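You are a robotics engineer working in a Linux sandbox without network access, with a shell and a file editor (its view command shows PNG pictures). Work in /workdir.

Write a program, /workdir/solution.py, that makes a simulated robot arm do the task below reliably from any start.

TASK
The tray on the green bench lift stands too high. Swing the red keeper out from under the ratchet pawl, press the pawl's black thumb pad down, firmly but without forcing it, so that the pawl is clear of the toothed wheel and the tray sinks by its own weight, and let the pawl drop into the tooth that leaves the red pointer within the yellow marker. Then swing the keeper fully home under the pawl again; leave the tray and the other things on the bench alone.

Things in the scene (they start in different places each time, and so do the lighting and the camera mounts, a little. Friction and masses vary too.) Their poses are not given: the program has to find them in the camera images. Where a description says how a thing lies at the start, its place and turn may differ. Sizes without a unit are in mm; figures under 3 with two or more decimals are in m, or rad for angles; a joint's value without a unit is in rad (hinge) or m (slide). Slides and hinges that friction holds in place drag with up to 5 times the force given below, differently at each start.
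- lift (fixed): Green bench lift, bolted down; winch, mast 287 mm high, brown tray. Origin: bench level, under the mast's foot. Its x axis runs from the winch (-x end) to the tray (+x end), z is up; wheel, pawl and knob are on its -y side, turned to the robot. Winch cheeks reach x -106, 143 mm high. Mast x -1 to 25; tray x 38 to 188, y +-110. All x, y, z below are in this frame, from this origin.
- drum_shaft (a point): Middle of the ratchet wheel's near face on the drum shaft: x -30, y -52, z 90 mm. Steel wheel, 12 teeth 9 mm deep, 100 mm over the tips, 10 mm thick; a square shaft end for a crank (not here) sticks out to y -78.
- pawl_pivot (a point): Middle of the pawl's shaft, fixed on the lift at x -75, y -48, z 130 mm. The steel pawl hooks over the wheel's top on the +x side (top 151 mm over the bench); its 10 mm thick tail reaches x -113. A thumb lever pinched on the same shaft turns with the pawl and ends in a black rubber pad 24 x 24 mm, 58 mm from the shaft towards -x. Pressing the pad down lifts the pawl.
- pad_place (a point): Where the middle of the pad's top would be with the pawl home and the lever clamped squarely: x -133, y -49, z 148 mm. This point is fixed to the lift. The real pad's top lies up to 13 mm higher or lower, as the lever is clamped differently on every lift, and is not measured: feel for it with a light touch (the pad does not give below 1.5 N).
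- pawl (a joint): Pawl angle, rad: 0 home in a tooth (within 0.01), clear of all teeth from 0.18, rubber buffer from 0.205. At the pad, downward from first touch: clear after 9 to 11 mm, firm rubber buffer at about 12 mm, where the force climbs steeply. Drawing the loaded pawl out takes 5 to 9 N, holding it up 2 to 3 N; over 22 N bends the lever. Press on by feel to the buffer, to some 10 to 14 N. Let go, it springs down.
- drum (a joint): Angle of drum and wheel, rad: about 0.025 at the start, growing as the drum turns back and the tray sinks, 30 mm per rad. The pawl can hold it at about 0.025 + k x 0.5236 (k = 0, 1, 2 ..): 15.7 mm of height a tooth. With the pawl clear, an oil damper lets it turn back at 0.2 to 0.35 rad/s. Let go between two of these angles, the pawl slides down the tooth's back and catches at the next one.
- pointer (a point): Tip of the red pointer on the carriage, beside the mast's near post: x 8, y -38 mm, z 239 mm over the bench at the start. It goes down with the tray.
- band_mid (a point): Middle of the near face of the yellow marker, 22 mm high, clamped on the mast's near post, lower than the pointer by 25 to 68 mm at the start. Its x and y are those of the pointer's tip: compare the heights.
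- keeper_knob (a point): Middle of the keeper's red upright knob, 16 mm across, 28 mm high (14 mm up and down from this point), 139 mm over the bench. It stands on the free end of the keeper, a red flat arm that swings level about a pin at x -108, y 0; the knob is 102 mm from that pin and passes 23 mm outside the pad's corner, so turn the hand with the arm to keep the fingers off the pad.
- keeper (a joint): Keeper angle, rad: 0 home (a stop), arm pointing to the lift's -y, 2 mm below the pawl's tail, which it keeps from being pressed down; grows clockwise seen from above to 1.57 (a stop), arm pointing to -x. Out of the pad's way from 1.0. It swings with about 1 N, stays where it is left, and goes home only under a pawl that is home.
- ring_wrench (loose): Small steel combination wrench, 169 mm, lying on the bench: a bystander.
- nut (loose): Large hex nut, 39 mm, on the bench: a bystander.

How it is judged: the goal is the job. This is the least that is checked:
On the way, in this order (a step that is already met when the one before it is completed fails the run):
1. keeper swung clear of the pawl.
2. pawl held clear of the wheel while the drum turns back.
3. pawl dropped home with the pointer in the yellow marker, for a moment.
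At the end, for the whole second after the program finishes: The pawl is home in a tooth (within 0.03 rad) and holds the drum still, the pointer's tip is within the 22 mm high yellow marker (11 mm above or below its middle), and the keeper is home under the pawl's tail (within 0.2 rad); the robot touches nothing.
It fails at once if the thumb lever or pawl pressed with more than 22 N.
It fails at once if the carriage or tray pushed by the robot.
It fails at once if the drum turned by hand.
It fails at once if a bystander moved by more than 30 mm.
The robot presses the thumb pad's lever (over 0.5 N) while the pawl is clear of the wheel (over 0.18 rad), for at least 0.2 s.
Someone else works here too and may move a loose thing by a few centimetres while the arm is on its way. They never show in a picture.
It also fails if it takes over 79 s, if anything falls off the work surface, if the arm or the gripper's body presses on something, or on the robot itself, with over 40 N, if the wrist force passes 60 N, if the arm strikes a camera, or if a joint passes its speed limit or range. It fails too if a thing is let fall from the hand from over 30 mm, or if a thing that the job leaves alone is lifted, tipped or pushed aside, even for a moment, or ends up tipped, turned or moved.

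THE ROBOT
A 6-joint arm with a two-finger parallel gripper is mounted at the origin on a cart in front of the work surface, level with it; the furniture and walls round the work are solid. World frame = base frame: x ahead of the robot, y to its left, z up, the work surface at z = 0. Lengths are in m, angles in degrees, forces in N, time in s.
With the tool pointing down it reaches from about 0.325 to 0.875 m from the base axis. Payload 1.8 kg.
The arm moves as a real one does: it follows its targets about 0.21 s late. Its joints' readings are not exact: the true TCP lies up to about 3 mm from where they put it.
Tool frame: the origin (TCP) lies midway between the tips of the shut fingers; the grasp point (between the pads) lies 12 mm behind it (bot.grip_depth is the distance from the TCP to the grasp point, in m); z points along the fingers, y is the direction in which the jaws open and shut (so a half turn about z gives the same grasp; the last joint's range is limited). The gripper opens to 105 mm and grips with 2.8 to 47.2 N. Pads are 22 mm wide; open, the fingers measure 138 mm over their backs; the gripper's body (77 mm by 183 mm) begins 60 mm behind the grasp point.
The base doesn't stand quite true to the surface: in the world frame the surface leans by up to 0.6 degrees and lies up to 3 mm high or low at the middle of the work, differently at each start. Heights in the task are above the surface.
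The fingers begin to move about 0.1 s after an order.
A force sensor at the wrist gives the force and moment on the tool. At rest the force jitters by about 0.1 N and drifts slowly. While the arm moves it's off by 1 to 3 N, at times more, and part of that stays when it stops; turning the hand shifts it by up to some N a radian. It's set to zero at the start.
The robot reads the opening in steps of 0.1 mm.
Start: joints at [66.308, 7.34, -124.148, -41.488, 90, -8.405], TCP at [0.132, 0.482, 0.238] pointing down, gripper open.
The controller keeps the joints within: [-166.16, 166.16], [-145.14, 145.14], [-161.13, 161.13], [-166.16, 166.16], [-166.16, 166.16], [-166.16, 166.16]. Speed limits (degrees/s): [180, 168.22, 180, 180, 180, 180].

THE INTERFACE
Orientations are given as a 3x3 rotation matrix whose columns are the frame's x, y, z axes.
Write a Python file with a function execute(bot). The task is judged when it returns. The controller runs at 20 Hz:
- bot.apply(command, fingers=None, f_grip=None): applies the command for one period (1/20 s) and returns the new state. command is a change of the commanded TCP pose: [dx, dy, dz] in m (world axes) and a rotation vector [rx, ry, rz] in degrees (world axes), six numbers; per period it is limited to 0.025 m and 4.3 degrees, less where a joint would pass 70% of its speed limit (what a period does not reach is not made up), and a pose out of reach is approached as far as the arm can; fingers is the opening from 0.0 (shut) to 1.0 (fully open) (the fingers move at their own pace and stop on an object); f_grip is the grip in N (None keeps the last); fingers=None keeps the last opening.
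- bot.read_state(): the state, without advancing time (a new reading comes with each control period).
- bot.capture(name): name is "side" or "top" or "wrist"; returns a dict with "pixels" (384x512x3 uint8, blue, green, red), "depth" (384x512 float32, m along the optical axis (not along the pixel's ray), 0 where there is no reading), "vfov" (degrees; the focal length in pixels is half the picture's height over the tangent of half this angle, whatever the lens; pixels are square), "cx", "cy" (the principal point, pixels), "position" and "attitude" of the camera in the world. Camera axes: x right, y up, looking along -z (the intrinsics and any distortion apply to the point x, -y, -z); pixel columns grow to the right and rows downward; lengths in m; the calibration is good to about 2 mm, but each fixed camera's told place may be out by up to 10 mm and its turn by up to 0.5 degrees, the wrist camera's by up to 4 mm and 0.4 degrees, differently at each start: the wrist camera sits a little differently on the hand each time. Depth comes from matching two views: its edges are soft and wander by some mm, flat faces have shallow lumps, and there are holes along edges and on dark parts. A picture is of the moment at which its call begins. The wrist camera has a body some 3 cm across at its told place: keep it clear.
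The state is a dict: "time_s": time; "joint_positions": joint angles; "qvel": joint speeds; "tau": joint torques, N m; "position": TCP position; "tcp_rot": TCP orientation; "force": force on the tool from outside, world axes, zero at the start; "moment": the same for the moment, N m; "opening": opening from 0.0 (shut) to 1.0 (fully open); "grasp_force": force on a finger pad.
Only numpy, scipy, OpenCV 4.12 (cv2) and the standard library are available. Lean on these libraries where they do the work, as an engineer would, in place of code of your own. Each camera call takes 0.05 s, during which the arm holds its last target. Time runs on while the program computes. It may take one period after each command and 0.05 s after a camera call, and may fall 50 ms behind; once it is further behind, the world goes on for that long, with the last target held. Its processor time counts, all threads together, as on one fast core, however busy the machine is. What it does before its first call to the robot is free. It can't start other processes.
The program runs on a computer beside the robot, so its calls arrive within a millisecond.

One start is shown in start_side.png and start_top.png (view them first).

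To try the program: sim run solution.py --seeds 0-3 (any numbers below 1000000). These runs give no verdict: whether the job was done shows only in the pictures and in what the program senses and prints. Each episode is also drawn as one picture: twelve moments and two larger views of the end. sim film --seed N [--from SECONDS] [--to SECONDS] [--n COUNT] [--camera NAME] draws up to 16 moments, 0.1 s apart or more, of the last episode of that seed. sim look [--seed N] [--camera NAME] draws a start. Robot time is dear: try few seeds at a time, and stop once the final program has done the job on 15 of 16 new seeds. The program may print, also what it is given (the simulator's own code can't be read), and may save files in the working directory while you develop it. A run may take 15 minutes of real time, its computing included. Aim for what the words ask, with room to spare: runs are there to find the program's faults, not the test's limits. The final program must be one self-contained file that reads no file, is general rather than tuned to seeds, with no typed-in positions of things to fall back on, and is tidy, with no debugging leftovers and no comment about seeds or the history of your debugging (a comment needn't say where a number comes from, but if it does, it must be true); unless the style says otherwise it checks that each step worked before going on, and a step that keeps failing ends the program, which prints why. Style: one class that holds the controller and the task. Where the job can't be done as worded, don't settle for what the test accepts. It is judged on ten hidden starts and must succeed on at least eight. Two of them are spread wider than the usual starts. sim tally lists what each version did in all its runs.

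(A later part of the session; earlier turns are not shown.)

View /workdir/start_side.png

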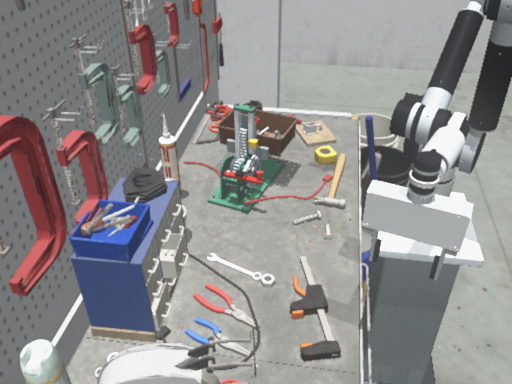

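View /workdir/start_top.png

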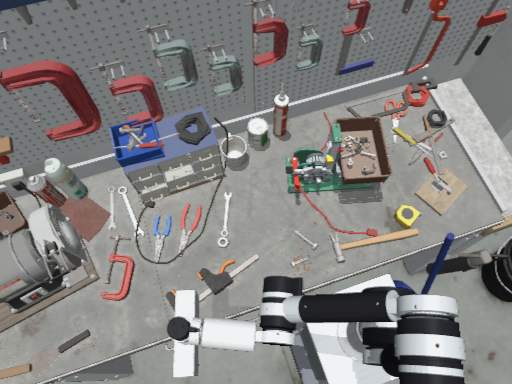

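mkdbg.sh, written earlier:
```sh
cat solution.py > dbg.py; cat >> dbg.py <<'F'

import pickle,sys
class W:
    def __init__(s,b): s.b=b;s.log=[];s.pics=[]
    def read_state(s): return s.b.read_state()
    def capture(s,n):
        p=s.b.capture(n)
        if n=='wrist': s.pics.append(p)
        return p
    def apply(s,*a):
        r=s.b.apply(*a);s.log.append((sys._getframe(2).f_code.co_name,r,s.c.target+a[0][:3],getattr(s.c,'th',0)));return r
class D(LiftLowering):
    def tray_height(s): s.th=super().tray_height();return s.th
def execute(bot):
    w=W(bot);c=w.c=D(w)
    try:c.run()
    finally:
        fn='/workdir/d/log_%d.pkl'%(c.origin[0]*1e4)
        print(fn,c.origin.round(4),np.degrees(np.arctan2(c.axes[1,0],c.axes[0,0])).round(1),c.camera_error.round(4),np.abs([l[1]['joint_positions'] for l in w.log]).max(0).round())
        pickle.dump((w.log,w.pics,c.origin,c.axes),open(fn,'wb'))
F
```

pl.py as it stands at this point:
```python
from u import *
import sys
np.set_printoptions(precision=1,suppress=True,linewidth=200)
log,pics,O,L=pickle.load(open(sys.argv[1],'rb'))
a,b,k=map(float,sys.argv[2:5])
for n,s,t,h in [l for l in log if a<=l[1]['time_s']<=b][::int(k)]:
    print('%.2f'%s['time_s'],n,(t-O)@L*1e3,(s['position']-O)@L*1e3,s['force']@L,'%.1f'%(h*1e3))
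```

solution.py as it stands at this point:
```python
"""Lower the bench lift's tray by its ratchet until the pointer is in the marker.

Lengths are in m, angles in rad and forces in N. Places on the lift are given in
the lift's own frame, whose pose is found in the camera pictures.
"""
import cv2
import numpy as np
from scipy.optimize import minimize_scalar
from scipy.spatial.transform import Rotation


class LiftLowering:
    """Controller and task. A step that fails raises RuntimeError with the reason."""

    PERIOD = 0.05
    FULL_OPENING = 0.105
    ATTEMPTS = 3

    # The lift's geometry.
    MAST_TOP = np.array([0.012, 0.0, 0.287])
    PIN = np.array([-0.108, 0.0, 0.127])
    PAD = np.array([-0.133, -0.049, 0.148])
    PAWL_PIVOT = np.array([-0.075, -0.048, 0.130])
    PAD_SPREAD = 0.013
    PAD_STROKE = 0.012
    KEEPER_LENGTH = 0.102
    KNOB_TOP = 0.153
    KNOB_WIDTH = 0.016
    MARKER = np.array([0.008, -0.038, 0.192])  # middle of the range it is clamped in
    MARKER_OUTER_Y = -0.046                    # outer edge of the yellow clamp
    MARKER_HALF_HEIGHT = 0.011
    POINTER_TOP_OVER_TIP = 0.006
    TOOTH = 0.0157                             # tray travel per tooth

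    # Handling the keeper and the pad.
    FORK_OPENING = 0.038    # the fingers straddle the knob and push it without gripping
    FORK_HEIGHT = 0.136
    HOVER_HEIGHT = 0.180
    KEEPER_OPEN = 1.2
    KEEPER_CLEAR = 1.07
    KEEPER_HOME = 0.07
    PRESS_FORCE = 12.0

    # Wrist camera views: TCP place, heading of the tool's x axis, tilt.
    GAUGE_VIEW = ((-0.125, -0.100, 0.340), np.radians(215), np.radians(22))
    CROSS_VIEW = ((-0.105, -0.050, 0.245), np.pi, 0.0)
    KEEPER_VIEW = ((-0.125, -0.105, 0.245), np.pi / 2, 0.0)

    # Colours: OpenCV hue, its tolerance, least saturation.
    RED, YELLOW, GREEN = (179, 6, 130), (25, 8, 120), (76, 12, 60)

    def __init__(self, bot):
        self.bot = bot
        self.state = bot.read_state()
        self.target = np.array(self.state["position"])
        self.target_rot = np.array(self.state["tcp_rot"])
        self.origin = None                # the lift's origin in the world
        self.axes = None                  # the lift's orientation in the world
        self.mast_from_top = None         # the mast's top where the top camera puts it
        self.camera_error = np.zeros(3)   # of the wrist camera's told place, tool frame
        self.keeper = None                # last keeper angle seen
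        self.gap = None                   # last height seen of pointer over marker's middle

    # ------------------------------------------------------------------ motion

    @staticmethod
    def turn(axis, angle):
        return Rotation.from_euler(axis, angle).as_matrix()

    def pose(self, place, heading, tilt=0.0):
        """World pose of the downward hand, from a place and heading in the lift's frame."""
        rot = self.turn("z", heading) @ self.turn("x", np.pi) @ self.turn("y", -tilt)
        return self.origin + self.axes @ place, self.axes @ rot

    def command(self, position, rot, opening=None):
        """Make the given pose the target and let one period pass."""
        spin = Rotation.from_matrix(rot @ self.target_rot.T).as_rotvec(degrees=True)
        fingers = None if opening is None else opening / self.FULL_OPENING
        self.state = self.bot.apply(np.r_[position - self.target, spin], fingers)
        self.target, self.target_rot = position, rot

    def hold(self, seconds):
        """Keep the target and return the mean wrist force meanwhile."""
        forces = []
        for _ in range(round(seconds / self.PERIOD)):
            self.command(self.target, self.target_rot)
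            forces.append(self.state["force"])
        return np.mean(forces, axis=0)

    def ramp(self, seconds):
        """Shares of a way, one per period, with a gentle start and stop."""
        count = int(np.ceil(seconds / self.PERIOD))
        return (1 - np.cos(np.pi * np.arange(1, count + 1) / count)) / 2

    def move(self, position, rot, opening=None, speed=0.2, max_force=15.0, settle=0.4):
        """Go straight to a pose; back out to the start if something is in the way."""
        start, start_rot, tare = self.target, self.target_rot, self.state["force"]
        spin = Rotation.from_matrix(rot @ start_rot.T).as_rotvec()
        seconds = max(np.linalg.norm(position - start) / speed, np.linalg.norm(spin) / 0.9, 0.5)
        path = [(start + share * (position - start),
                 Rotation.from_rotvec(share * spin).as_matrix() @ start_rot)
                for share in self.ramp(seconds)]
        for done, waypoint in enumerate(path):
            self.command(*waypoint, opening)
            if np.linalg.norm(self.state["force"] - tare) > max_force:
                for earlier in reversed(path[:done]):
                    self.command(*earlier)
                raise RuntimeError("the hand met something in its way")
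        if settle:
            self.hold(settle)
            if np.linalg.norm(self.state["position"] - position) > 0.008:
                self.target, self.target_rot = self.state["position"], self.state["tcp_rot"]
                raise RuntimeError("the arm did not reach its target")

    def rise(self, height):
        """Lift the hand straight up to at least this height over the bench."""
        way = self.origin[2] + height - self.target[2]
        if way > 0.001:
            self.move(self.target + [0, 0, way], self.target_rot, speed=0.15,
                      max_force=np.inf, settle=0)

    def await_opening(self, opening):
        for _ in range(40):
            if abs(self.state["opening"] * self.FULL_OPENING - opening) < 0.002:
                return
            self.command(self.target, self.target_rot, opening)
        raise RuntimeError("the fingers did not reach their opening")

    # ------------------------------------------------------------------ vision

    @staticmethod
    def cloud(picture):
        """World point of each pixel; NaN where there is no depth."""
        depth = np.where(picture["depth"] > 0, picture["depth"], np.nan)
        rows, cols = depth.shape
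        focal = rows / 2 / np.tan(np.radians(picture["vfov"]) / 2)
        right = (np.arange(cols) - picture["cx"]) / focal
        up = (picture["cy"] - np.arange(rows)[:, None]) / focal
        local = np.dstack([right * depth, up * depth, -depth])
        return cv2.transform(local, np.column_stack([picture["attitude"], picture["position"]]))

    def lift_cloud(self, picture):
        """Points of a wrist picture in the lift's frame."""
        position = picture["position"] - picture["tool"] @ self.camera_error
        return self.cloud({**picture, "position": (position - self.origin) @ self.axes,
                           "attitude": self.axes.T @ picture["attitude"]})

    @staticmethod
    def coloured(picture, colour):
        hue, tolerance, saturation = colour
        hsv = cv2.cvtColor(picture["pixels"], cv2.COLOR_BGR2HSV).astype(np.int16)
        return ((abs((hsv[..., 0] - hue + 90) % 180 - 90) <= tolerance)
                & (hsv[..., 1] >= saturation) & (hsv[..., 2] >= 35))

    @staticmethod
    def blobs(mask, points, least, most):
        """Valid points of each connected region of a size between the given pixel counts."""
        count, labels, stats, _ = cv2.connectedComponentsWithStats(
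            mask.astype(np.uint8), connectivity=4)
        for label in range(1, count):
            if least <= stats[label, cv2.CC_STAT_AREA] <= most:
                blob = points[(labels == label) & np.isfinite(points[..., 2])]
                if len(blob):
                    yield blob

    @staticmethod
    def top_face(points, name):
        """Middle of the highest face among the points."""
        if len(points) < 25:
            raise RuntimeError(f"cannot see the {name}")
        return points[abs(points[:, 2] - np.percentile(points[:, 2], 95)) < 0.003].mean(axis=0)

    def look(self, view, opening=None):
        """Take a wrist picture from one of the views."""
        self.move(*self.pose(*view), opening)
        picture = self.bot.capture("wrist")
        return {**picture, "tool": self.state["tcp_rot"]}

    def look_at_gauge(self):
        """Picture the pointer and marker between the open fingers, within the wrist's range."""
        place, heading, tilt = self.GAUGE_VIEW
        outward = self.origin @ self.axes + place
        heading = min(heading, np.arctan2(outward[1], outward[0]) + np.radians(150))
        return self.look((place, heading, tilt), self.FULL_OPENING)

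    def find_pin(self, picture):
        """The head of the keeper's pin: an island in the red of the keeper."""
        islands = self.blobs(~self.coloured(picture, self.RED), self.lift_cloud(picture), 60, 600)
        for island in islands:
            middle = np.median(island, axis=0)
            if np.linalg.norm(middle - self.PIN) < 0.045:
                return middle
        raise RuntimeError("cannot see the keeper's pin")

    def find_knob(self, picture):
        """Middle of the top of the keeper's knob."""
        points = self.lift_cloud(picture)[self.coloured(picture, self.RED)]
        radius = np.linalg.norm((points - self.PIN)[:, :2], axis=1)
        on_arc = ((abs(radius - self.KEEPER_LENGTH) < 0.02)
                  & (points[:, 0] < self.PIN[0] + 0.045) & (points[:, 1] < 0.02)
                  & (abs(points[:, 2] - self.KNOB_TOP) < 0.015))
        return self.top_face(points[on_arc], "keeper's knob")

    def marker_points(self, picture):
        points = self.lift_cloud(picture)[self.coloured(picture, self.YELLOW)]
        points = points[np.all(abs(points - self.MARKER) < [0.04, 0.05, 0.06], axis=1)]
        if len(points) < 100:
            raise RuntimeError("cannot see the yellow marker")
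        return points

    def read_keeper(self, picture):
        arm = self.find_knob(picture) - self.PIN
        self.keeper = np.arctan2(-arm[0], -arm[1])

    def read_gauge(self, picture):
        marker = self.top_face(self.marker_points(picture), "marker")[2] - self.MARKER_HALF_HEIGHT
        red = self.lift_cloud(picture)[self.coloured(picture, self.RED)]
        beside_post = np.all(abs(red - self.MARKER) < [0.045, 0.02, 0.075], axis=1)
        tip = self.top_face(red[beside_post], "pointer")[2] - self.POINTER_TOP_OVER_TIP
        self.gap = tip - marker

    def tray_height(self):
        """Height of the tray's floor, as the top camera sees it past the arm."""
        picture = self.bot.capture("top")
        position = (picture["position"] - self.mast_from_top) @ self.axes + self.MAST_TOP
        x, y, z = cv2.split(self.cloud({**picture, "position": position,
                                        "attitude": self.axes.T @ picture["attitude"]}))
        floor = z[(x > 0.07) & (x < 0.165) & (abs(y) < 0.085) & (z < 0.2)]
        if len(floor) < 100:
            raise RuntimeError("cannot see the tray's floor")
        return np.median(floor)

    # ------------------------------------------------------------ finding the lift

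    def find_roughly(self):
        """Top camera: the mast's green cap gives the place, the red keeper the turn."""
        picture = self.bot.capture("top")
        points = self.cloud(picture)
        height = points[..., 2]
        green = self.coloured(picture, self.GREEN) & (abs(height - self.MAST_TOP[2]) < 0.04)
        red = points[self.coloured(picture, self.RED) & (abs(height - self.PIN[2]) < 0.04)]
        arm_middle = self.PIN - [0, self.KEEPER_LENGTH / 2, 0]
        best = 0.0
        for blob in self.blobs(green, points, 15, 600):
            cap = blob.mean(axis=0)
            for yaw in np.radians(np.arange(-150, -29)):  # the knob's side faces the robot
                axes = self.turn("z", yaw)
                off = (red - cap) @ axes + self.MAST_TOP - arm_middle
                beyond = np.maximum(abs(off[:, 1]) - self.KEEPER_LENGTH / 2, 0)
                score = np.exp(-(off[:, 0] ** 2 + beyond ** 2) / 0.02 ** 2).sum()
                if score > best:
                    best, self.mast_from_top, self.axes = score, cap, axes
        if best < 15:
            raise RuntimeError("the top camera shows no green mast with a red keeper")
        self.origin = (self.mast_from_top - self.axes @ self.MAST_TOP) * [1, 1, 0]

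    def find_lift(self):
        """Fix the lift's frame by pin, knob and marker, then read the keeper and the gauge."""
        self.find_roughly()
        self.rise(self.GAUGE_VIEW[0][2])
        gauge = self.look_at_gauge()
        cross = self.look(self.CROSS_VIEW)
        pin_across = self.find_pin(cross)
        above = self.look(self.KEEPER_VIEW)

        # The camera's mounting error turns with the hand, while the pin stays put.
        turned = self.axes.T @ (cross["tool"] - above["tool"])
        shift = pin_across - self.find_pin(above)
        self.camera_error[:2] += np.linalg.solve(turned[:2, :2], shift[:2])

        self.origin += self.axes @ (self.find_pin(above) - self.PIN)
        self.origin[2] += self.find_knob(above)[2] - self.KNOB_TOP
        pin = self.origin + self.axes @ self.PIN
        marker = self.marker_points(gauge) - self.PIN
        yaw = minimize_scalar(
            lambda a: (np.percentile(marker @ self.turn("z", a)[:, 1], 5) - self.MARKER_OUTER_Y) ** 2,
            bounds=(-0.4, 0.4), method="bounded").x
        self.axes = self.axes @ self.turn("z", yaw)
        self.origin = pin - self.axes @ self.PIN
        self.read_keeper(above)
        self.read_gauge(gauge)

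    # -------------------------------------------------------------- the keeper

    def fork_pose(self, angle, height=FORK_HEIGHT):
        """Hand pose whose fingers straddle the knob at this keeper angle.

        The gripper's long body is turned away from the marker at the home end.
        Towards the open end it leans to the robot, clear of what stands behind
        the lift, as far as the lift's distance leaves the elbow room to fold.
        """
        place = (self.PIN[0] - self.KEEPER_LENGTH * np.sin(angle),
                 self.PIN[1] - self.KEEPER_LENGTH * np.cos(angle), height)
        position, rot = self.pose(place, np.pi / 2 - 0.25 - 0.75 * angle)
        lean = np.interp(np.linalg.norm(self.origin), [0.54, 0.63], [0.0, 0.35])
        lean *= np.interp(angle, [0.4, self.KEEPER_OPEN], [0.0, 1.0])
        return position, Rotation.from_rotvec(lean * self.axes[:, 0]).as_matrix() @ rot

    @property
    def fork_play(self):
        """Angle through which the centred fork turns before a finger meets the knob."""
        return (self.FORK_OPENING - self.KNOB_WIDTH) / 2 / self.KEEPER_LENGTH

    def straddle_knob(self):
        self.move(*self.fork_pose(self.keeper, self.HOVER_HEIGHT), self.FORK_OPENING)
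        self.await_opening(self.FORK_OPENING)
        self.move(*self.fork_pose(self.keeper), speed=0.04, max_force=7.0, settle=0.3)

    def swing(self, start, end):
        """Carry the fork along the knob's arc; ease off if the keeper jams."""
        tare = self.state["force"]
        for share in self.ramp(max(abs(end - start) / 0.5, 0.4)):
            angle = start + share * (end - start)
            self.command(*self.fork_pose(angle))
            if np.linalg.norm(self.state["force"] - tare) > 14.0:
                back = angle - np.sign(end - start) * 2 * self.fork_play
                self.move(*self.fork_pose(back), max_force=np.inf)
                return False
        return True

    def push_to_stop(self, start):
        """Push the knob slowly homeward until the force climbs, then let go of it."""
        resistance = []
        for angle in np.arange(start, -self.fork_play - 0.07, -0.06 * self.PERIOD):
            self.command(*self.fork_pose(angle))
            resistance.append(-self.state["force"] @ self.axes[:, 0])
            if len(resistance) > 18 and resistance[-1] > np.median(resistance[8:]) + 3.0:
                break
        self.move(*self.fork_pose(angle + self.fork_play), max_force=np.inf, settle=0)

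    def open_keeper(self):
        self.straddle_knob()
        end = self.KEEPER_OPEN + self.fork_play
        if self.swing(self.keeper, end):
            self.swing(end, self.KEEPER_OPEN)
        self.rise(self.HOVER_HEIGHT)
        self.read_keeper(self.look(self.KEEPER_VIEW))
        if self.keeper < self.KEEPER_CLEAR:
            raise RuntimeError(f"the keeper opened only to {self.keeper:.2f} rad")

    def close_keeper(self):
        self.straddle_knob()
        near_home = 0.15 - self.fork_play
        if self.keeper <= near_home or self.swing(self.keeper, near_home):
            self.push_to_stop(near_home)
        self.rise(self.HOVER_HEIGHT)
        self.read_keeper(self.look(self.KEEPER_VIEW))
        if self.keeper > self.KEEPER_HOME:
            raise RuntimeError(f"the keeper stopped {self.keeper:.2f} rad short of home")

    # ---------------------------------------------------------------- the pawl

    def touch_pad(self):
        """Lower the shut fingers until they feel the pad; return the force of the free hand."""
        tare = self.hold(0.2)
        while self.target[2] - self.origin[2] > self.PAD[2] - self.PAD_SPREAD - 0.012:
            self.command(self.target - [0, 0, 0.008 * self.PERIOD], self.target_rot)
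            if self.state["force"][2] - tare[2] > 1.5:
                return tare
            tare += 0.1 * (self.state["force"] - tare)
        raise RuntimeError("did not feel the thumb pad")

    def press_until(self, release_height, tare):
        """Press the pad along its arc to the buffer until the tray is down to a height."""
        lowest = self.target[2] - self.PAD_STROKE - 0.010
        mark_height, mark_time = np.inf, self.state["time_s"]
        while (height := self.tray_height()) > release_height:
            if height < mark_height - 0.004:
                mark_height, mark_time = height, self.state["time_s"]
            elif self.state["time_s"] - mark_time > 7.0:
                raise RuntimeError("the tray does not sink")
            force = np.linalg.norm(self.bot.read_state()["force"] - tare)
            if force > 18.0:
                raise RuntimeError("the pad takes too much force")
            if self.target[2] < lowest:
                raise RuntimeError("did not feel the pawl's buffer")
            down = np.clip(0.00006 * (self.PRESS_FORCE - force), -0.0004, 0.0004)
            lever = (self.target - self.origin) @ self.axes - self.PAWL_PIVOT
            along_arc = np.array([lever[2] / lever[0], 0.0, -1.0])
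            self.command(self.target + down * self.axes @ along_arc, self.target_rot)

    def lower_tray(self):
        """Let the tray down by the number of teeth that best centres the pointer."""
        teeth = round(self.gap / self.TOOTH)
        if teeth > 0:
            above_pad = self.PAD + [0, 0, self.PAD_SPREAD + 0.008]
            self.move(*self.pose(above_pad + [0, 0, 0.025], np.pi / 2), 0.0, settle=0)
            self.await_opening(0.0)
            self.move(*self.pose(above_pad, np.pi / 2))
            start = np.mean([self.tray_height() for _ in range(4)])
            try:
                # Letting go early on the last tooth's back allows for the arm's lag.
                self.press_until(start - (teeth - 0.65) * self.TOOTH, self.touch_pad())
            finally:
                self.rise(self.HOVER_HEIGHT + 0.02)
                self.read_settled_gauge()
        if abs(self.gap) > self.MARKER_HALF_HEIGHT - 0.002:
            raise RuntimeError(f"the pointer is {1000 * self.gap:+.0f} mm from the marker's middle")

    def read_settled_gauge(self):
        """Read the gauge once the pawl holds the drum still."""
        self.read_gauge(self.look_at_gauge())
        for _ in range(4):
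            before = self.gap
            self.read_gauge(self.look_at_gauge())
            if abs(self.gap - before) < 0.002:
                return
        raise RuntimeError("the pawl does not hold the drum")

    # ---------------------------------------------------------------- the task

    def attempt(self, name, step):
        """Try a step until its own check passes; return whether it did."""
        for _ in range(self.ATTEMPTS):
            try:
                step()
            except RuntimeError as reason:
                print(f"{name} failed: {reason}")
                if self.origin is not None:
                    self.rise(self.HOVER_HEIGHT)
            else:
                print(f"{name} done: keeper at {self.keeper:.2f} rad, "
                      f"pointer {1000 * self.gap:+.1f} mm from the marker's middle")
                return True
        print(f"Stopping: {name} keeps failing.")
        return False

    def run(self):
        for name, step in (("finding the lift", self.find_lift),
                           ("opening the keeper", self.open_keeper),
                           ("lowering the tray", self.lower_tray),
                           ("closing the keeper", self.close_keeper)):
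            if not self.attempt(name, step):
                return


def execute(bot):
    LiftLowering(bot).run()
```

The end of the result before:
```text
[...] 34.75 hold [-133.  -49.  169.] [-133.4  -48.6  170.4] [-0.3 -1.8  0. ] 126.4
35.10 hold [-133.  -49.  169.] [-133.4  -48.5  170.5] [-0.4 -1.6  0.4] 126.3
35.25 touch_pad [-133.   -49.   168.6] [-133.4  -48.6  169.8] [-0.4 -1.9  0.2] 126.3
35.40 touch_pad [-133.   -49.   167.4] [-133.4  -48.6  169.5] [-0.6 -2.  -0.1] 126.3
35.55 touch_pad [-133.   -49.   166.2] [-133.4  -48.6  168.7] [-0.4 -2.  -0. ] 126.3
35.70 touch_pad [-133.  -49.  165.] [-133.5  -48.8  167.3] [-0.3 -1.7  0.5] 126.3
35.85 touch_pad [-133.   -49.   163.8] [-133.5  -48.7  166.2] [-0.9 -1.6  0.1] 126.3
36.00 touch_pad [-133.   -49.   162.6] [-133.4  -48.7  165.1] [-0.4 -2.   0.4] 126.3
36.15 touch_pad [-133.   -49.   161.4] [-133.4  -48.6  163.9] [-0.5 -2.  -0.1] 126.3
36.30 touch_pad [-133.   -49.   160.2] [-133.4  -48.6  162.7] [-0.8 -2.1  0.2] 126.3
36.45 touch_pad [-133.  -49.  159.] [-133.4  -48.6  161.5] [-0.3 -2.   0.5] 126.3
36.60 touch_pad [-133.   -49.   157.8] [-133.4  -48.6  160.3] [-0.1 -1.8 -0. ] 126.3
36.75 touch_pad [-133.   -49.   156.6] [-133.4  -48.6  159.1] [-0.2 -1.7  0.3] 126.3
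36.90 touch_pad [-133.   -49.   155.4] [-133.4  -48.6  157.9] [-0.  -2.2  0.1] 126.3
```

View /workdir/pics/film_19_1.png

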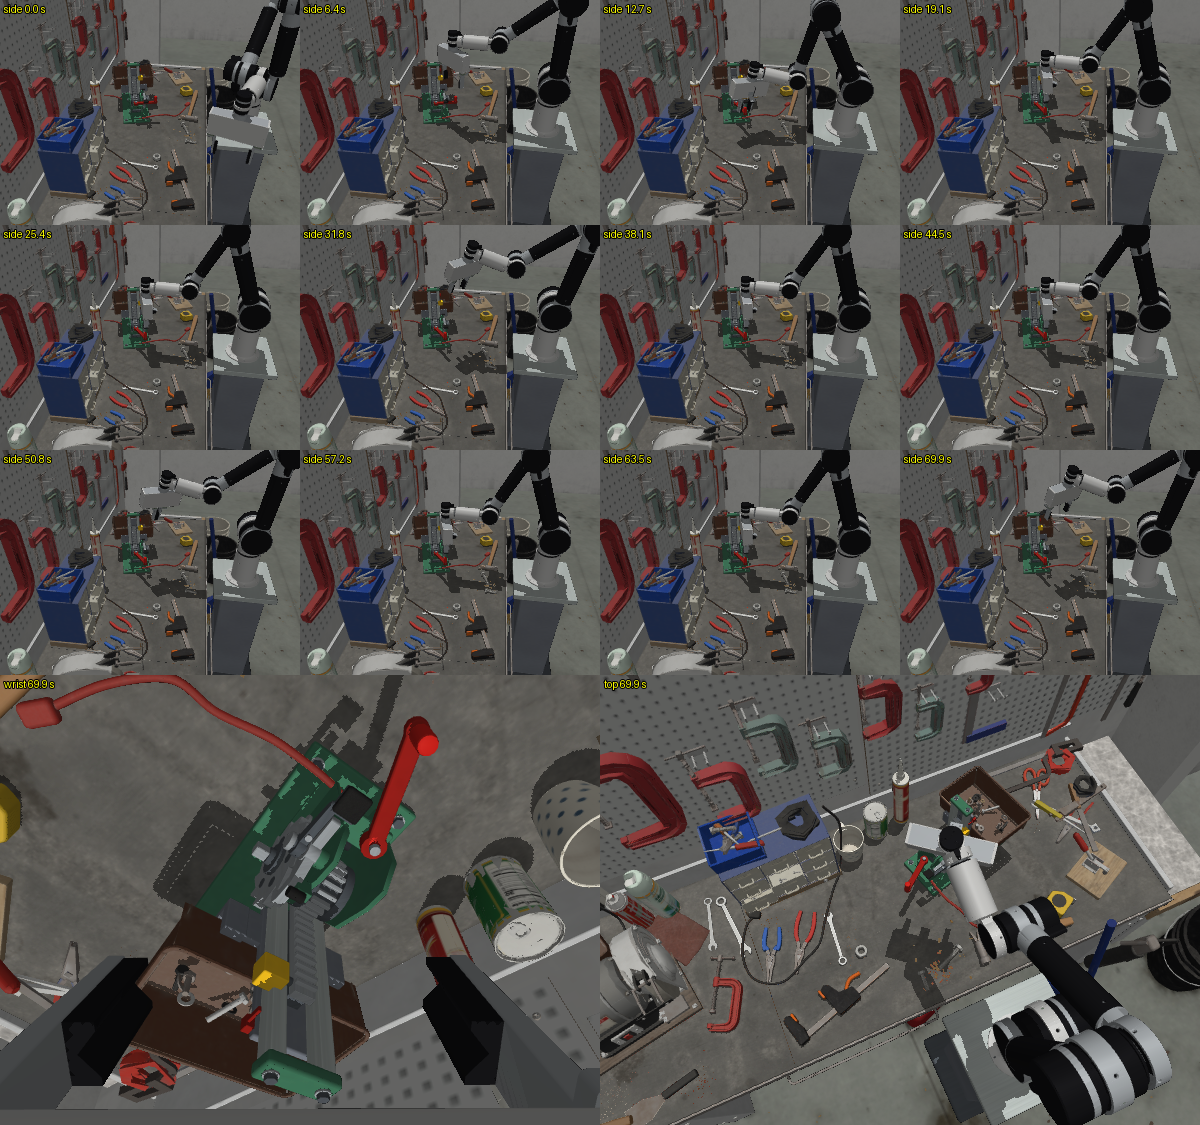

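```bash
cd /workdir; python3 - <<'E'
s=open('solution.py').read()
a=s.index("            force = np.linalg.norm(self.bot.read_state()");b=s.index("    def lower_tray")
s=s[:a]+'''            force = (self.bot.read_state()["force"] - tare) @ self.axes
            if np.linalg.norm(force) > self.PRESS_LIMIT + 3.0:
                raise RuntimeError("the pad takes too much force")
            if self.target[2] < lowest:
                raise RuntimeError("did not feel the pawl's buffer")
            lever = (self.target - self.origin) @ self.axes - self.PAWL_PIVOT
            along = np.array([-lever[2], 0.0, lever[0]]) / np.hypot(lever[0], lever[2])
            pressing = -force @ along
            spare = min(self.PRESS_FORCE - pressing, self.PRESS_LIMIT - np.linalg.norm(force))
            advance = np.clip(self.PRESS_GAIN * spare, -0.0003, 0.0003) * along
            sidestep = np.clip(self.PRESS_GAIN * (force + pressing * along),
                               -0.004 - yielded, 0.004 - yielded)
            yielded += sidestep
            self.command(self.target + self.axes @ (advance + sidestep), self.target_rot)

'''+s[b:]
s=s.replace('''until the tray is down to a height."""
''','''until the tray is down to a height.

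        The hand yields sideways, so that friction on the rubber does not load the lever.
        """
        yielded = np.zeros(3)
''')
s=s.replace("    PRESS_FORCE = 12.0\n","""    PRESS_FORCE = 12.0      # along the pad's arc
    PRESS_LIMIT = 16.0      # in all directions together
    PRESS_GAIN = 5e-5       # m per N and control step
    PRESS_OFFSET = -0.008   # in x, keeps the wide fingertips off the pad's inner edge
""")
s=s.replace("self.PAD + [0, 0, self.PAD_SPREAD + 0.008]","self.PAD + [self.PRESS_OFFSET, 0, self.PAD_SPREAD + 0.007]").replace("0.008 * self.PERIOD","0.005 * self.PERIOD")
open('solution.py','w').write(s)
E
rm d/log*; sh mkdbg.sh; sim run dbg.py --seeds 1;  python3 pl.py d/log_* 20.5 60 2 | grep -v -e move -e hold -e swing
```

```text
seed 1: stopped at 39.32 s: the arm or the gripper's body pressed on something with over 40 N (39.32 s)
  peaks (forces smoothed over 0.04 s; joint_speed as a share of its limit): {'wrist_N': 85.18, 'joint_speed': 0.58}
  printed:
    finding the lift done: keeper at 0.01 rad, pointer +32.8 mm from the marker's middle
    opening the keeper done: keeper at 1.18 rad, pointer +32.8 mm from the marker's middle
    lowering the tray done: keeper at 1.18 rad, pointer +1.0 mm from the marker's middle
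    closing the keeper failed: the arm did not reach its target
    /workdir/d/log_5896.pkl [ 0.5897 -0.0715 -0.0012] -73.5 [-0.0023 -0.0028  0.    ] [114.  78. 161.  89.  94. 166.]
seed 1 drawn, picture: /workdir/pics/film_20_1.png
1 run
20.50 touch_pad [-141.   -49.   149.2] [-141.5  -48.6  151.2] [-0.3 -1.6 -0.2] 125.5
20.60 touch_pad [-141.   -49.   148.7] [-141.5  -48.6  150.7] [-0.3 -1.9 -0. ] 125.5
20.70 touch_pad [-141.   -49.   148.2] [-141.5  -48.6  150.2] [-0.  -1.6  0.5] 125.5
20.80 touch_pad [-141.   -49.   147.7] [-141.5  -48.6  149.7] [ 0.2 -1.9  0.2] 125.5
20.90 touch_pad [-141.   -49.   147.2] [-141.5  -48.6  149.2] [ 0.4 -2.  -0.1] 125.5
21.00 touch_pad [-141.   -49.   146.7] [-141.5  -48.6  148.7] [-0.3 -1.7  0.2] 125.5
21.10 touch_pad [-141.   -49.   146.2] [-141.5  -48.6  148.2] [ 0.  -1.8  0.1] 125.5
21.20 touch_pad [-141.   -49.   145.7] [-141.5  -48.6  147.7] [-0.2 -1.4 -0.2] 125.5
21.30 touch_pad [-141.   -49.   145.2] [-141.5  -48.6  147.2] [-0.4 -1.6  0.1] 125.5
21.40 touch_pad [-141.   -49.   144.7] [-141.5  -48.6  146.7] [-0.4 -1.7  0.1] 125.5
21.50 touch_pad [-141.   -49.   144.2] [-141.5  -48.5  146.3] [-1.4 -3.8  3.3] 125.5
21.70 press_until [-141.5  -49.4  143.8] [-141.5  -48.4  145.8] [-3.7 -7.3  8.9] 126.1
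21.90 press_until [-142.1  -49.9  143.6] [-141.5  -48.5  145.7] [-3.7 -6.3  9.6] 125.5
22.10 press_until [-142.6  -50.3  143.2] [-141.5  -48.6  145.8] [-2.2 -3.8  8. ] 126.0
22.30 press_until [-142.6  -50.4  142.7] [-141.8  -48.5  145.9] [ 3.3 -2.5  6. ] 125.6
22.50 press_until [-142.5  -50.5  142.2] [-141.8  -48.5  145.6] [ 2.5 -3.8  8.1] 126.9
22.70 press_until [-142.5  -50.7  141.8] [-141.9  -48.6  145. ] [ 0.9 -3.1  8.3] 126.2
22.90 press_until [-142.6  -50.7  141.4] [-141.9  -48.6  144.7] [-0.1 -2.2  8.6] 127.0
23.10 press_until [-142.9  -50.8  141.1] [-142.   -48.7  144.4] [-1.  -1.9  8.4] 125.8
23.30 press_until [-143.2  -50.8  140.8] [-142.   -48.7  144.1] [-1.7 -1.4  8.6] 126.6
23.50 press_until [-143.2  -50.8  140.4] [-142.3  -48.6  143.8] [ 2.5 -1.7  7.5] 125.3
23.70 press_until [-143.1  -50.8  140. ] [-142.4  -48.6  143.4] [ 1.9 -1.3  7.1] 126.3
23.90 press_until [-143.1  -50.7  139.5] [-142.5  -48.6  142.9] [ 1.5 -1.3  7.2] 126.6
24.10 press_until [-143.1  -50.7  139. ] [-142.6  -48.6  142.4] [ 0.9 -2.1  7.3] 126.5
24.30 press_until [-143.2  -50.7  138.6] [-142.7  -48.7  141.9] [ 0.5 -1.6  7.6] 126.3
24.50 press_until [-143.3  -50.7  138.1] [-142.8  -48.7  141.4] [ 0.  -1.5  6.9] 125.7
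24.70 press_until [-143.4  -50.7  137.6] [-142.9  -48.7  141. ] [-0.1 -1.5  7. ] 126.6
24.90 press_until [-143.5  -50.6  137.1] [-143.1  -48.7  140.4] [ 0.2 -1.5  6.7] 126.2
25.10 press_until [-143.6  -50.6  136.6] [-143.2  -48.7  139.9] [ 0.3 -1.2  6.7] 126.8
25.30 press_until [-143.7  -50.6  136.1] [-143.3  -48.7  139.3] [-0.1 -1.2  6.8] 126.6
25.50 press_until [-143.7  -50.5  135.6] [-143.4  -48.7  138.7] [ 0.1 -1.5  6.3] 126.8
25.70 press_until [-143.8  -50.5  135. ] [-143.5  -48.7  138.1] [-0.1 -0.9  6. ] 126.0
25.90 press_until [-143.9  -50.4  134.4] [-143.6  -48.7  137.5] [-0.5 -1.2  6. ] 127.1
26.10 press_until [-144.   -50.3  133.8] [-143.7  -48.7  136.8] [ 0.1 -1.3  5.5] 125.8
26.30 press_until [-144.   -50.1  133.2] [-144.2  -49.2  135.5] [-0.1  1.   2.6] 126.8
26.50 press_until [-144.1  -49.9  132.6] [-144.3  -49.1  134.9] [-0.7 -1.6  7. ] 123.9
26.70 press_until [-144.2  -50.1  132.3] [-144.3  -48.9  134.6] [-1.5 -5.6 11.7] 122.6
26.90 press_until [-144.4  -50.6  132.4] [-144.3  -48.8  134.5] [-1.2 -5.9 13.3] 121.1
27.10 press_until [-144.4  -50.9  132.5] [-144.3  -49.   134.6] [ 0.2 -3.7 11.9] 119.8
27.30 press_until [-144.4  -51.   132.4] [-144.4  -49.   134.6] [ 0.7 -2.5 11.6] 118.2
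27.50 press_until [-144.3  -51.1  132.4] [-144.4  -49.1  134.6] [ 0.9 -2.1 11.4] 116.2
27.70 press_until [-144.2  -51.1  132.3] [-144.4  -49.1  134.6] [ 1.2 -1.7 11.2] 113.7
27.90 press_until [-144.2  -51.1  132.2] [-144.4  -49.1  134.6] [ 1.2 -1.8 11. ] 112.6
28.10 press_until [-144.1  -51.1  132.1] [-144.4  -49.1  134.6] [ 1.1 -1.6 11. ] 110.0
28.30 press_until [-144.   -51.1  132. ] [-144.4  -49.1  134.6] [ 1.  -1.6 10.7] 108.5
28.50 press_until [-143.9  -51.1  131.8] [-144.4  -49.1  134.7] [ 1.1 -1.7 10.4] 106.1
28.70 press_until [-143.8  -51.1  131.6] [-144.4  -49.1  134.7] [ 1.3 -1.7  9.8] 105.7
```

```bash
cd /workdir; sed -i "s/'%.1f'%(h\*1e3))/'%.1f'%(h*1e3),s['joint_positions'].round())/" pl.py; python3 pl.py d/log_* 28.6 60 4
```

View /workdir/pics/film_20_1.png

```text
28.60 press_until [-143.8  -51.1  131.7] [-144.4  -49.1  134.7] [ 1.3 -1.7 10.3] 106.5 [  -2.   23. -131.  -65.   90.  -19.]
28.90 move [-143.8  -51.1  145.7] [-144.4  -49.1  134.7] [ 0.9 -1.6  9.7] 103.9 [  -2.   23. -131.  -65.   90.  -19.]
29.10 move [-143.8  -51.1  185.9] [-147.   -56.5  139.6] [-0.6 -1.7 -2. ] 103.9 [  -2.   21. -131.  -61.   90.  -19.]
29.30 move [-143.8  -51.2  200.1] [-146.3  -54.5  175. ] [-0.5 -2.4 -0. ] 103.9 [  -2.   16. -129.  -54.   90.  -19.]
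29.50 move [-143.3  -52.4  203.6] [-145.8  -53.8  192.5] [-0.8 -1.7 -0.2] 103.9 [  -2.   13. -128.  -51.   90.  -19.]
29.70 move [-142.3  -55.1  211.3] [-143.8  -53.7  200.7] [-0.3 -1.  -0.5] 103.9 [  -2.   12. -127.  -49.   89.  -22.]
29.90 move [-140.7  -59.1  222.9] [-142.8  -56.4  208.7] [-0.2 -1.1 -0.5] 103.9 [  -2.   11. -127.  -48.   88.  -29.]
30.10 move [-138.7  -64.2  237.6] [-141.2  -60.2  220. ] [-1.  -1.  -0.3] 103.9 [  -1.    9. -126.  -46.   86.  -38.]
30.30 move [-136.5  -70.1  254.4] [-139.1  -64.7  234.9] [-0.7  0.1  0.5] 103.9 [  -0.    7. -126.  -44.   83.  -50.]
30.50 move [-134.1  -76.3  272.2] [-135.9  -66.7  255.7] [0.5 1.  0.7] 103.9 [   0.    5. -126.  -44.   80.  -64.]
30.70 move [-131.7  -82.5  289.9] [-134.1  -74.3  271.8] [-0.7 -0.1 -0.2] 103.9 [   1.    2. -127.  -44.   78.  -79.]
30.90 move [-129.5  -88.2  306.3] [-131.8  -80.3  289.5] [-0.6  0.7  1.1] 103.9 [   1.   -1. -129.  -46.   76.  -95.]
31.10 move [-127.6  -93.1  320.3] [-130.4  -85.7  305.9] [-1.3  1.9 -0.5] 103.9 [   1.   -3. -131.  -48.   75. -110.]
31.30 move [-126.2  -96.9  331. ] [-131.3  -90.   320.1] [-2.1  1.3  0.7] 103.9 [   1.   -5. -132.  -50.   75. -124.]
31.50 move [-125.3  -99.2  337.7] [-130.5  -93.7  331.1] [-2.4  0.6  1.1] 103.9 [   1.   -7. -133.  -51.   76. -134.]
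31.70 move [-125. -100.  340.] [-129.5  -96.2  338. ] [-2.2  0.3  0.6] 103.9 [   0.   -8. -134.  -52.   76. -141.]
31.90 hold [-125. -100.  340.] [-128.3  -97.7  340.5] [-2.4  1.  -0. ] 103.9 [   0.   -9. -134.  -53.   77. -143.]
32.10 hold [-125. -100.  340.] [-126.3  -99.1  340.7] [-2.5  1.  -0.1] 103.9 [  -0.   -9. -134.  -53.   77. -144.]
32.35 move [-125. -100.  340.] [-125.5  -99.5  340.8] [-2.5  0.9  0.5] 103.9 [  -0.   -9. -134.  -53.   77. -144.]
32.55 move [-125. -100.  340.] [-125.4  -99.6  340.9] [-2.6  0.8  0.6] 103.9 [  -0.   -9. -134.  -53.   77. -144.]
32.75 hold [-125. -100.  340.] [-125.4  -99.6  340.9] [-2.4  0.7  0.5] 103.9 [  -0.   -9. -134.  -53.   77. -144.]
32.95 hold [-125. -100.  340.] [-125.4  -99.6  340.9] [-2.7  0.7  0.7] 103.9 [  -0.   -9. -134.  -53.   77. -144.]
33.20 move [-125.2  -99.9  339.6] [-125.4  -99.6  340.9] [-2.3  0.8  0.7] 103.9 [  -0.   -9. -134.  -53.   77. -144.]
33.40 move [-126.6  -98.8  336.8] [-125.6  -99.5  341.2] [-2.2  0.8  0. ] 103.9 [  -0.   -9. -135.  -54.   77. -145.]
33.60 move [-129.3  -96.6  331.1] [-126.1  -98.9  341.1] [-2.9  0.6  0.2] 103.9 [  -0.   -9. -135.  -55.   77. -148.]
33.80 move [-133.3  -93.5  322.9] [-127.3  -97.   335.3] [-2.7  1.   0.2] 103.9 [  -0.   -8. -136.  -58.   77. -154.]
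34.00 move [-138.3  -89.5  312.4] [-130.5  -94.   327.3] [-0.6  0.2  0.6] 103.9 [  -0.   -6. -138.  -62.   78. -161.]
34.20 move [-144.3  -84.7  300. ] [-164.5  -83.4  316.5] [-2.2  0.1  0.1] 103.9 [   5.   -4. -138.  -64.   77. -165.]
34.40 move [-151.   -79.4  286.2] [-224.5  -76.6  299.7] [-2.9  0.5 -2. ] 103.9 [  14.   -1. -138.  -65.   74. -166.]
34.60 move [-158.1  -73.8  271.4] [-294.4  -74.7  287.9] [-3.2  1.1  0.2] 103.9 [  24.    2. -137.  -65.   70. -166.]
34.80 move [-165.5  -68.   256.2] [-368.3  -85.6  273.4] [-2.8 -0.8  0.4] 103.9 [  34.    5. -136.  -63.   67. -166.]
35.00 move [-172.8  -62.3  241.1] [-440.9 -109.4  258.4] [-2.5 -0.6  0.2] 103.9 [  44.    7. -134.  -60.   64. -166.]
35.20 move [-179.7  -56.8  226.8] [-507.4 -144.5  243.5] [-3.3 -1.2 -1.7] 103.9 [  54.    9. -133.  -57.   61. -166.]
35.40 move [-186.1  -51.7  213.6] [-564.2 -187.4  229.4] [-5.7  0.3 -0.8] 103.9 [  64.   12. -131.  -54.   59. -166.]
35.60 move [-191.6  -47.4  202.1] [-609.6 -233.8  216.4] [-4.  -1.5 -0. ] 103.9 [  72.   14. -129.  -51.   57. -166.]
35.80 move [-196.1  -43.8  192.7] [-643.2 -279.   205.1] [-4.8 -0.7 -0.8] 103.9 [  79.   15. -128.  -48.   56. -166.]
36.00 move [-199.5  -41.1  185.7] [-666.4 -318.8  195.8] [-4.1 -2.8 -0.8] 103.9 [  85.   17. -127.  -46.   55. -166.]
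36.20 move [-201.6  -39.5  181.4] [-680.9 -349.8  188.9] [-4.6 -2.7 -1.8] 103.9 [  89.   18. -126.  -45.   54. -166.]
36.40 move [-202.3  -38.9  180. ] [-690.7 -370.9  184.7] [-3.2 -2.2 -1. ] 103.9 [  92.   19. -125.  -44.   53. -166.]
36.60 hold [-202.3  -38.9  180. ] [-694.9 -380.2  182.7] [-3.8 -2.3 -1.2] 103.9 [  93.   19. -125.  -43.   53. -166.]
36.80 hold [-202.3  -38.9  180. ] [-695.9 -381.9  182.6] [-3.8 -2.2 -1.4] 103.9 [  94.   19. -125.  -43.   53. -166.]
37.00 move [-690.6 -378.2  182.5] [-696.  -382.2  182.5] [-3.5 -2.2 -1.2] 103.9 [  94.   19. -125.  -43.   53. -166.]
37.20 move [-675.2 -367.5  182.5] [-693.7 -383.6  181.3] [-4.6 -1.3 -1.7] 103.9 [  94.   19. -125.  -43.   53. -166.]
37.40 move [-650.2 -350.1  182.3] [-678.6 -389.3  180.7] [-5.2 -0.9 -0.9] 103.9 [  94.   17. -128.  -43.   53. -166.]
37.60 move [-616.7 -326.9  182.2] [-659.5 -398.1  182.3] [-4.7 -1.3 -0.9] 103.9 [  95.   15. -131.  -44.   53. -166.]
37.80 move [-576.1 -298.7  181.9] [-633.3 -410.   182.3] [-4.5 -1.9 -0.8] 103.9 [  95.   11. -135.  -44.   54. -166.]
38.00 move [-530.2 -266.7  181.7] [-601.2 -424.9  182.6] [-4.3 -2.2 -1.6] 103.9 [  96.    7. -140.  -44.   54. -166.]
38.20 move [-480.8 -232.4  181.4] [-565.6 -442.   184.4] [-4.3 -0.7 -2.4] 103.9 [  98.    1. -146.  -44.   55. -166.]
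38.40 move [-430.  -197.2  181.2] [-522.9 -461.1  184.4] [-4.6 -2.5 -1.5] 103.9 [ 100.   -6. -151.  -41.   55. -166.]
38.60 move [-380.1 -162.5  180.9] [-476.7 -480.   184.6] [-3.5 -1.9 -2.1] 103.9 [ 102.  -17. -157.  -35.   56. -166.]
38.80 move [-333.1 -129.8  180.7] [-428.4 -497.   185.4] [-3.2 -1.4 -0.1] 103.9 [ 105.  -32. -160.  -23.   57. -166.]
39.00 move [-291.  -100.5  180.5] [-382.1 -509.9  185.8] [-4.8 -3.7 -0.9] 103.9 [ 109.  -51. -161.   -5.   58. -166.]
39.20 move [-255.6  -75.9  180.3] [-336.4 -517.6  175.7] [-4.  -3.1 -1.9] 103.9 [ 112.  -70. -161.   15.   59. -166.]
```

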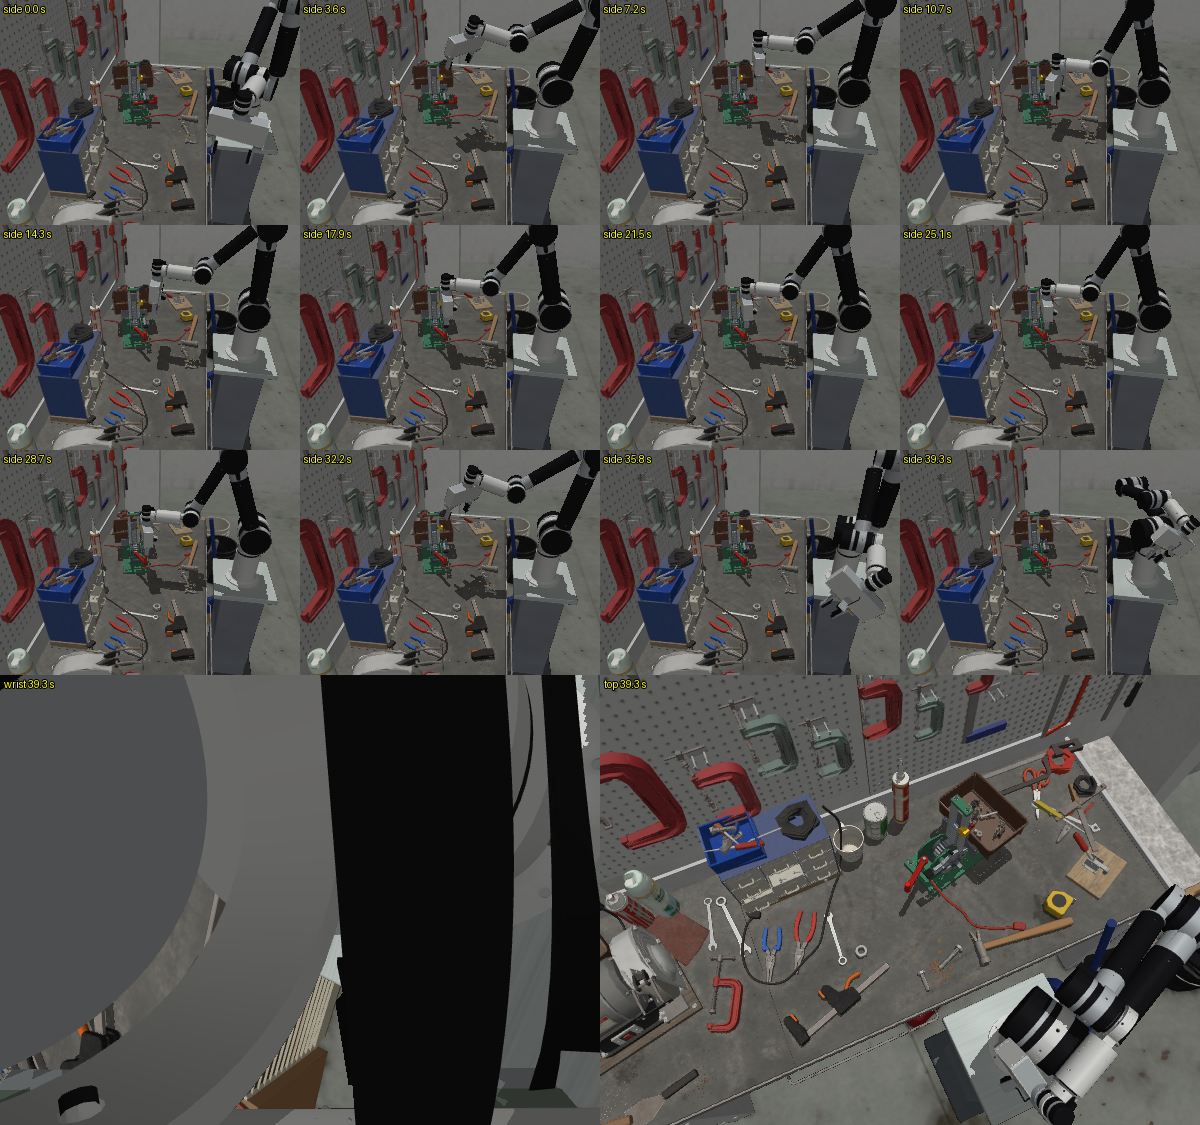

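```bash
cd /workdir; python3 - <<'E'
s=open('solution.py').read()
def rep(a,b):
    global s
    assert a in s,a
    s=s.replace(a,b)
rep('''A step that fails raises RuntimeError with the reason."""''','''

    A step that fails raises RuntimeError and is tried again. A pose that the arm
    cannot take raises ValueError, which ends the program where it stands.
    """''')
rep("task. \n","task.\n")
rep("    ATTEMPTS = 3\n","    JOINT_RANGE = np.array([166.16, 145.14, 161.13, 166.16, 166.16, 166.16])  # degrees\n    ATTEMPTS = 3\n")
rep('''        self.target, self.target_rot = position, rot

''','''        self.target, self.target_rot = position, rot
        at_limit = np.any(abs(self.state["joint_positions"]) > self.JOINT_RANGE - 2.0)
        if at_limit and np.linalg.norm(self.state["position"] - position) > 0.03:
            raise ValueError("a joint is at the end of its range")

''')
rep('''                self.target, self.target_rot = self.state["position"], self.state["tcp_rot"]
                raise RuntimeError("the arm did''','''                raise ValueError("the arm did''')
rep("speed=0.15,","speed=0.07,")
rep('''    def close_keeper(self):
''','''    def close_keeper(self):
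        # Going by this view also turns the hand through the middle of the wrist's range.
        self.read_keeper(self.look(self.KEEPER_VIEW, self.FORK_OPENING))
''')
rep("PRESS_GAIN = 5e-5","PRESS_GAIN = 6e-5");rep("> 7.0:","> 12.0:");rep("teeth - 0.65","teeth - 0.7")
rep('''            finally:
                self.rise(self.HOVER_HEIGHT + 0.02)
                self.read_settled_gauge()
''','''            except RuntimeError as reason:
                print(f"letting go of the pad: {reason}")
            self.rise(self.HOVER_HEIGHT + 0.02)
            self.read_settled_gauge()
''')
a=s.index("        for name, step in");b=s.index("\n\ndef execute")
s=s[:a]+'''        steps = (("finding the lift", self.find_lift),
                 ("opening the keeper", self.open_keeper),
                 ("lowering the tray", self.lower_tray),
                 ("closing the keeper", self.close_keeper))
        try:
            for name, step in steps:
                if not self.attempt(name, step):
                    return
        except ValueError as reason:
            print(f"Stopping: {reason}.")
'''+s[b:]
open('solution.py','w').write(s)
E
rm d/log*; sh mkdbg.sh; sim run dbg.py --seeds 5,8,12
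```

```text
seed 5: ran (54.65 s)
  peaks (forces smoothed over 0.04 s; joint_speed as a share of its limit): {'wrist_N': 15.25, 'joint_speed': 0.45}
  printed:
    finding the lift done: keeper at 0.05 rad, pointer +59.2 mm from the marker's middle
    opening the keeper done: keeper at 1.19 rad, pointer +59.2 mm from the marker's middle
    lowering the tray done: keeper at 1.19 rad, pointer -2.8 mm from the marker's middle
    closing the keeper done: keeper at 0.00 rad, pointer -2.8 mm from the marker's middle
    /workdir/d/log_6494.pkl [ 0.6495 -0.1516 -0.0063] -106.7 [0.0023 0.0013 0.    ] [ 66.  45. 124.  84.  91. 110.]
seed 8: ran (47.65 s)
  peaks (forces smoothed over 0.04 s; joint_speed as a share of its limit): {'wrist_N': 12.95, 'joint_speed': 0.47}
  printed:
    finding the lift done: keeper at 0.07 rad, pointer +48.8 mm from the marker's middle
    opening the keeper done: keeper at 1.18 rad, pointer +48.8 mm from the marker's middle
    lowering the tray done: keeper at 1.18 rad, pointer +2.2 mm from the marker's middle
    closing the keeper done: keeper at 0.00 rad, pointer +2.2 mm from the marker's middle
    /workdir/d/log_6308.pkl [ 6.308e-01 -1.690e-02  3.000e-04] -79.7 [-0.0015 -0.0005  0.    ] [ 66.  39. 130.  97.  94. 128.]
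seed 12: ran (52.75 s)
  peaks (forces smoothed over 0.04 s; joint_speed as a share of its limit): {'wrist_N': 16.61, 'joint_speed': 0.47}
  printed:
    finding the lift done: keeper at 0.12 rad, pointer +39.9 mm from the marker's middle
    opening the keeper done: keeper at 1.18 rad, pointer +39.9 mm from the marker's middle
    lowering the tray done: keeper at 1.18 rad, pointer -7.3 mm from the marker's middle
    closing the keeper done: keeper at -0.01 rad, pointer -7.3 mm from the marker's middle
    /workdir/d/log_4933.pkl [ 0.4934 -0.0683  0.0027] -101.1 [ 0.0007 -0.0006  0.    ] [ 66.  24. 146.  71.  90. 104.]
seed 5 drawn, picture: /workdir/pics/film_23_5.png
seed 8 drawn, picture: /workdir/pics/film_23_8.png
seed 12 drawn, picture: /workdir/pics/film_23_12.png
3 run
```

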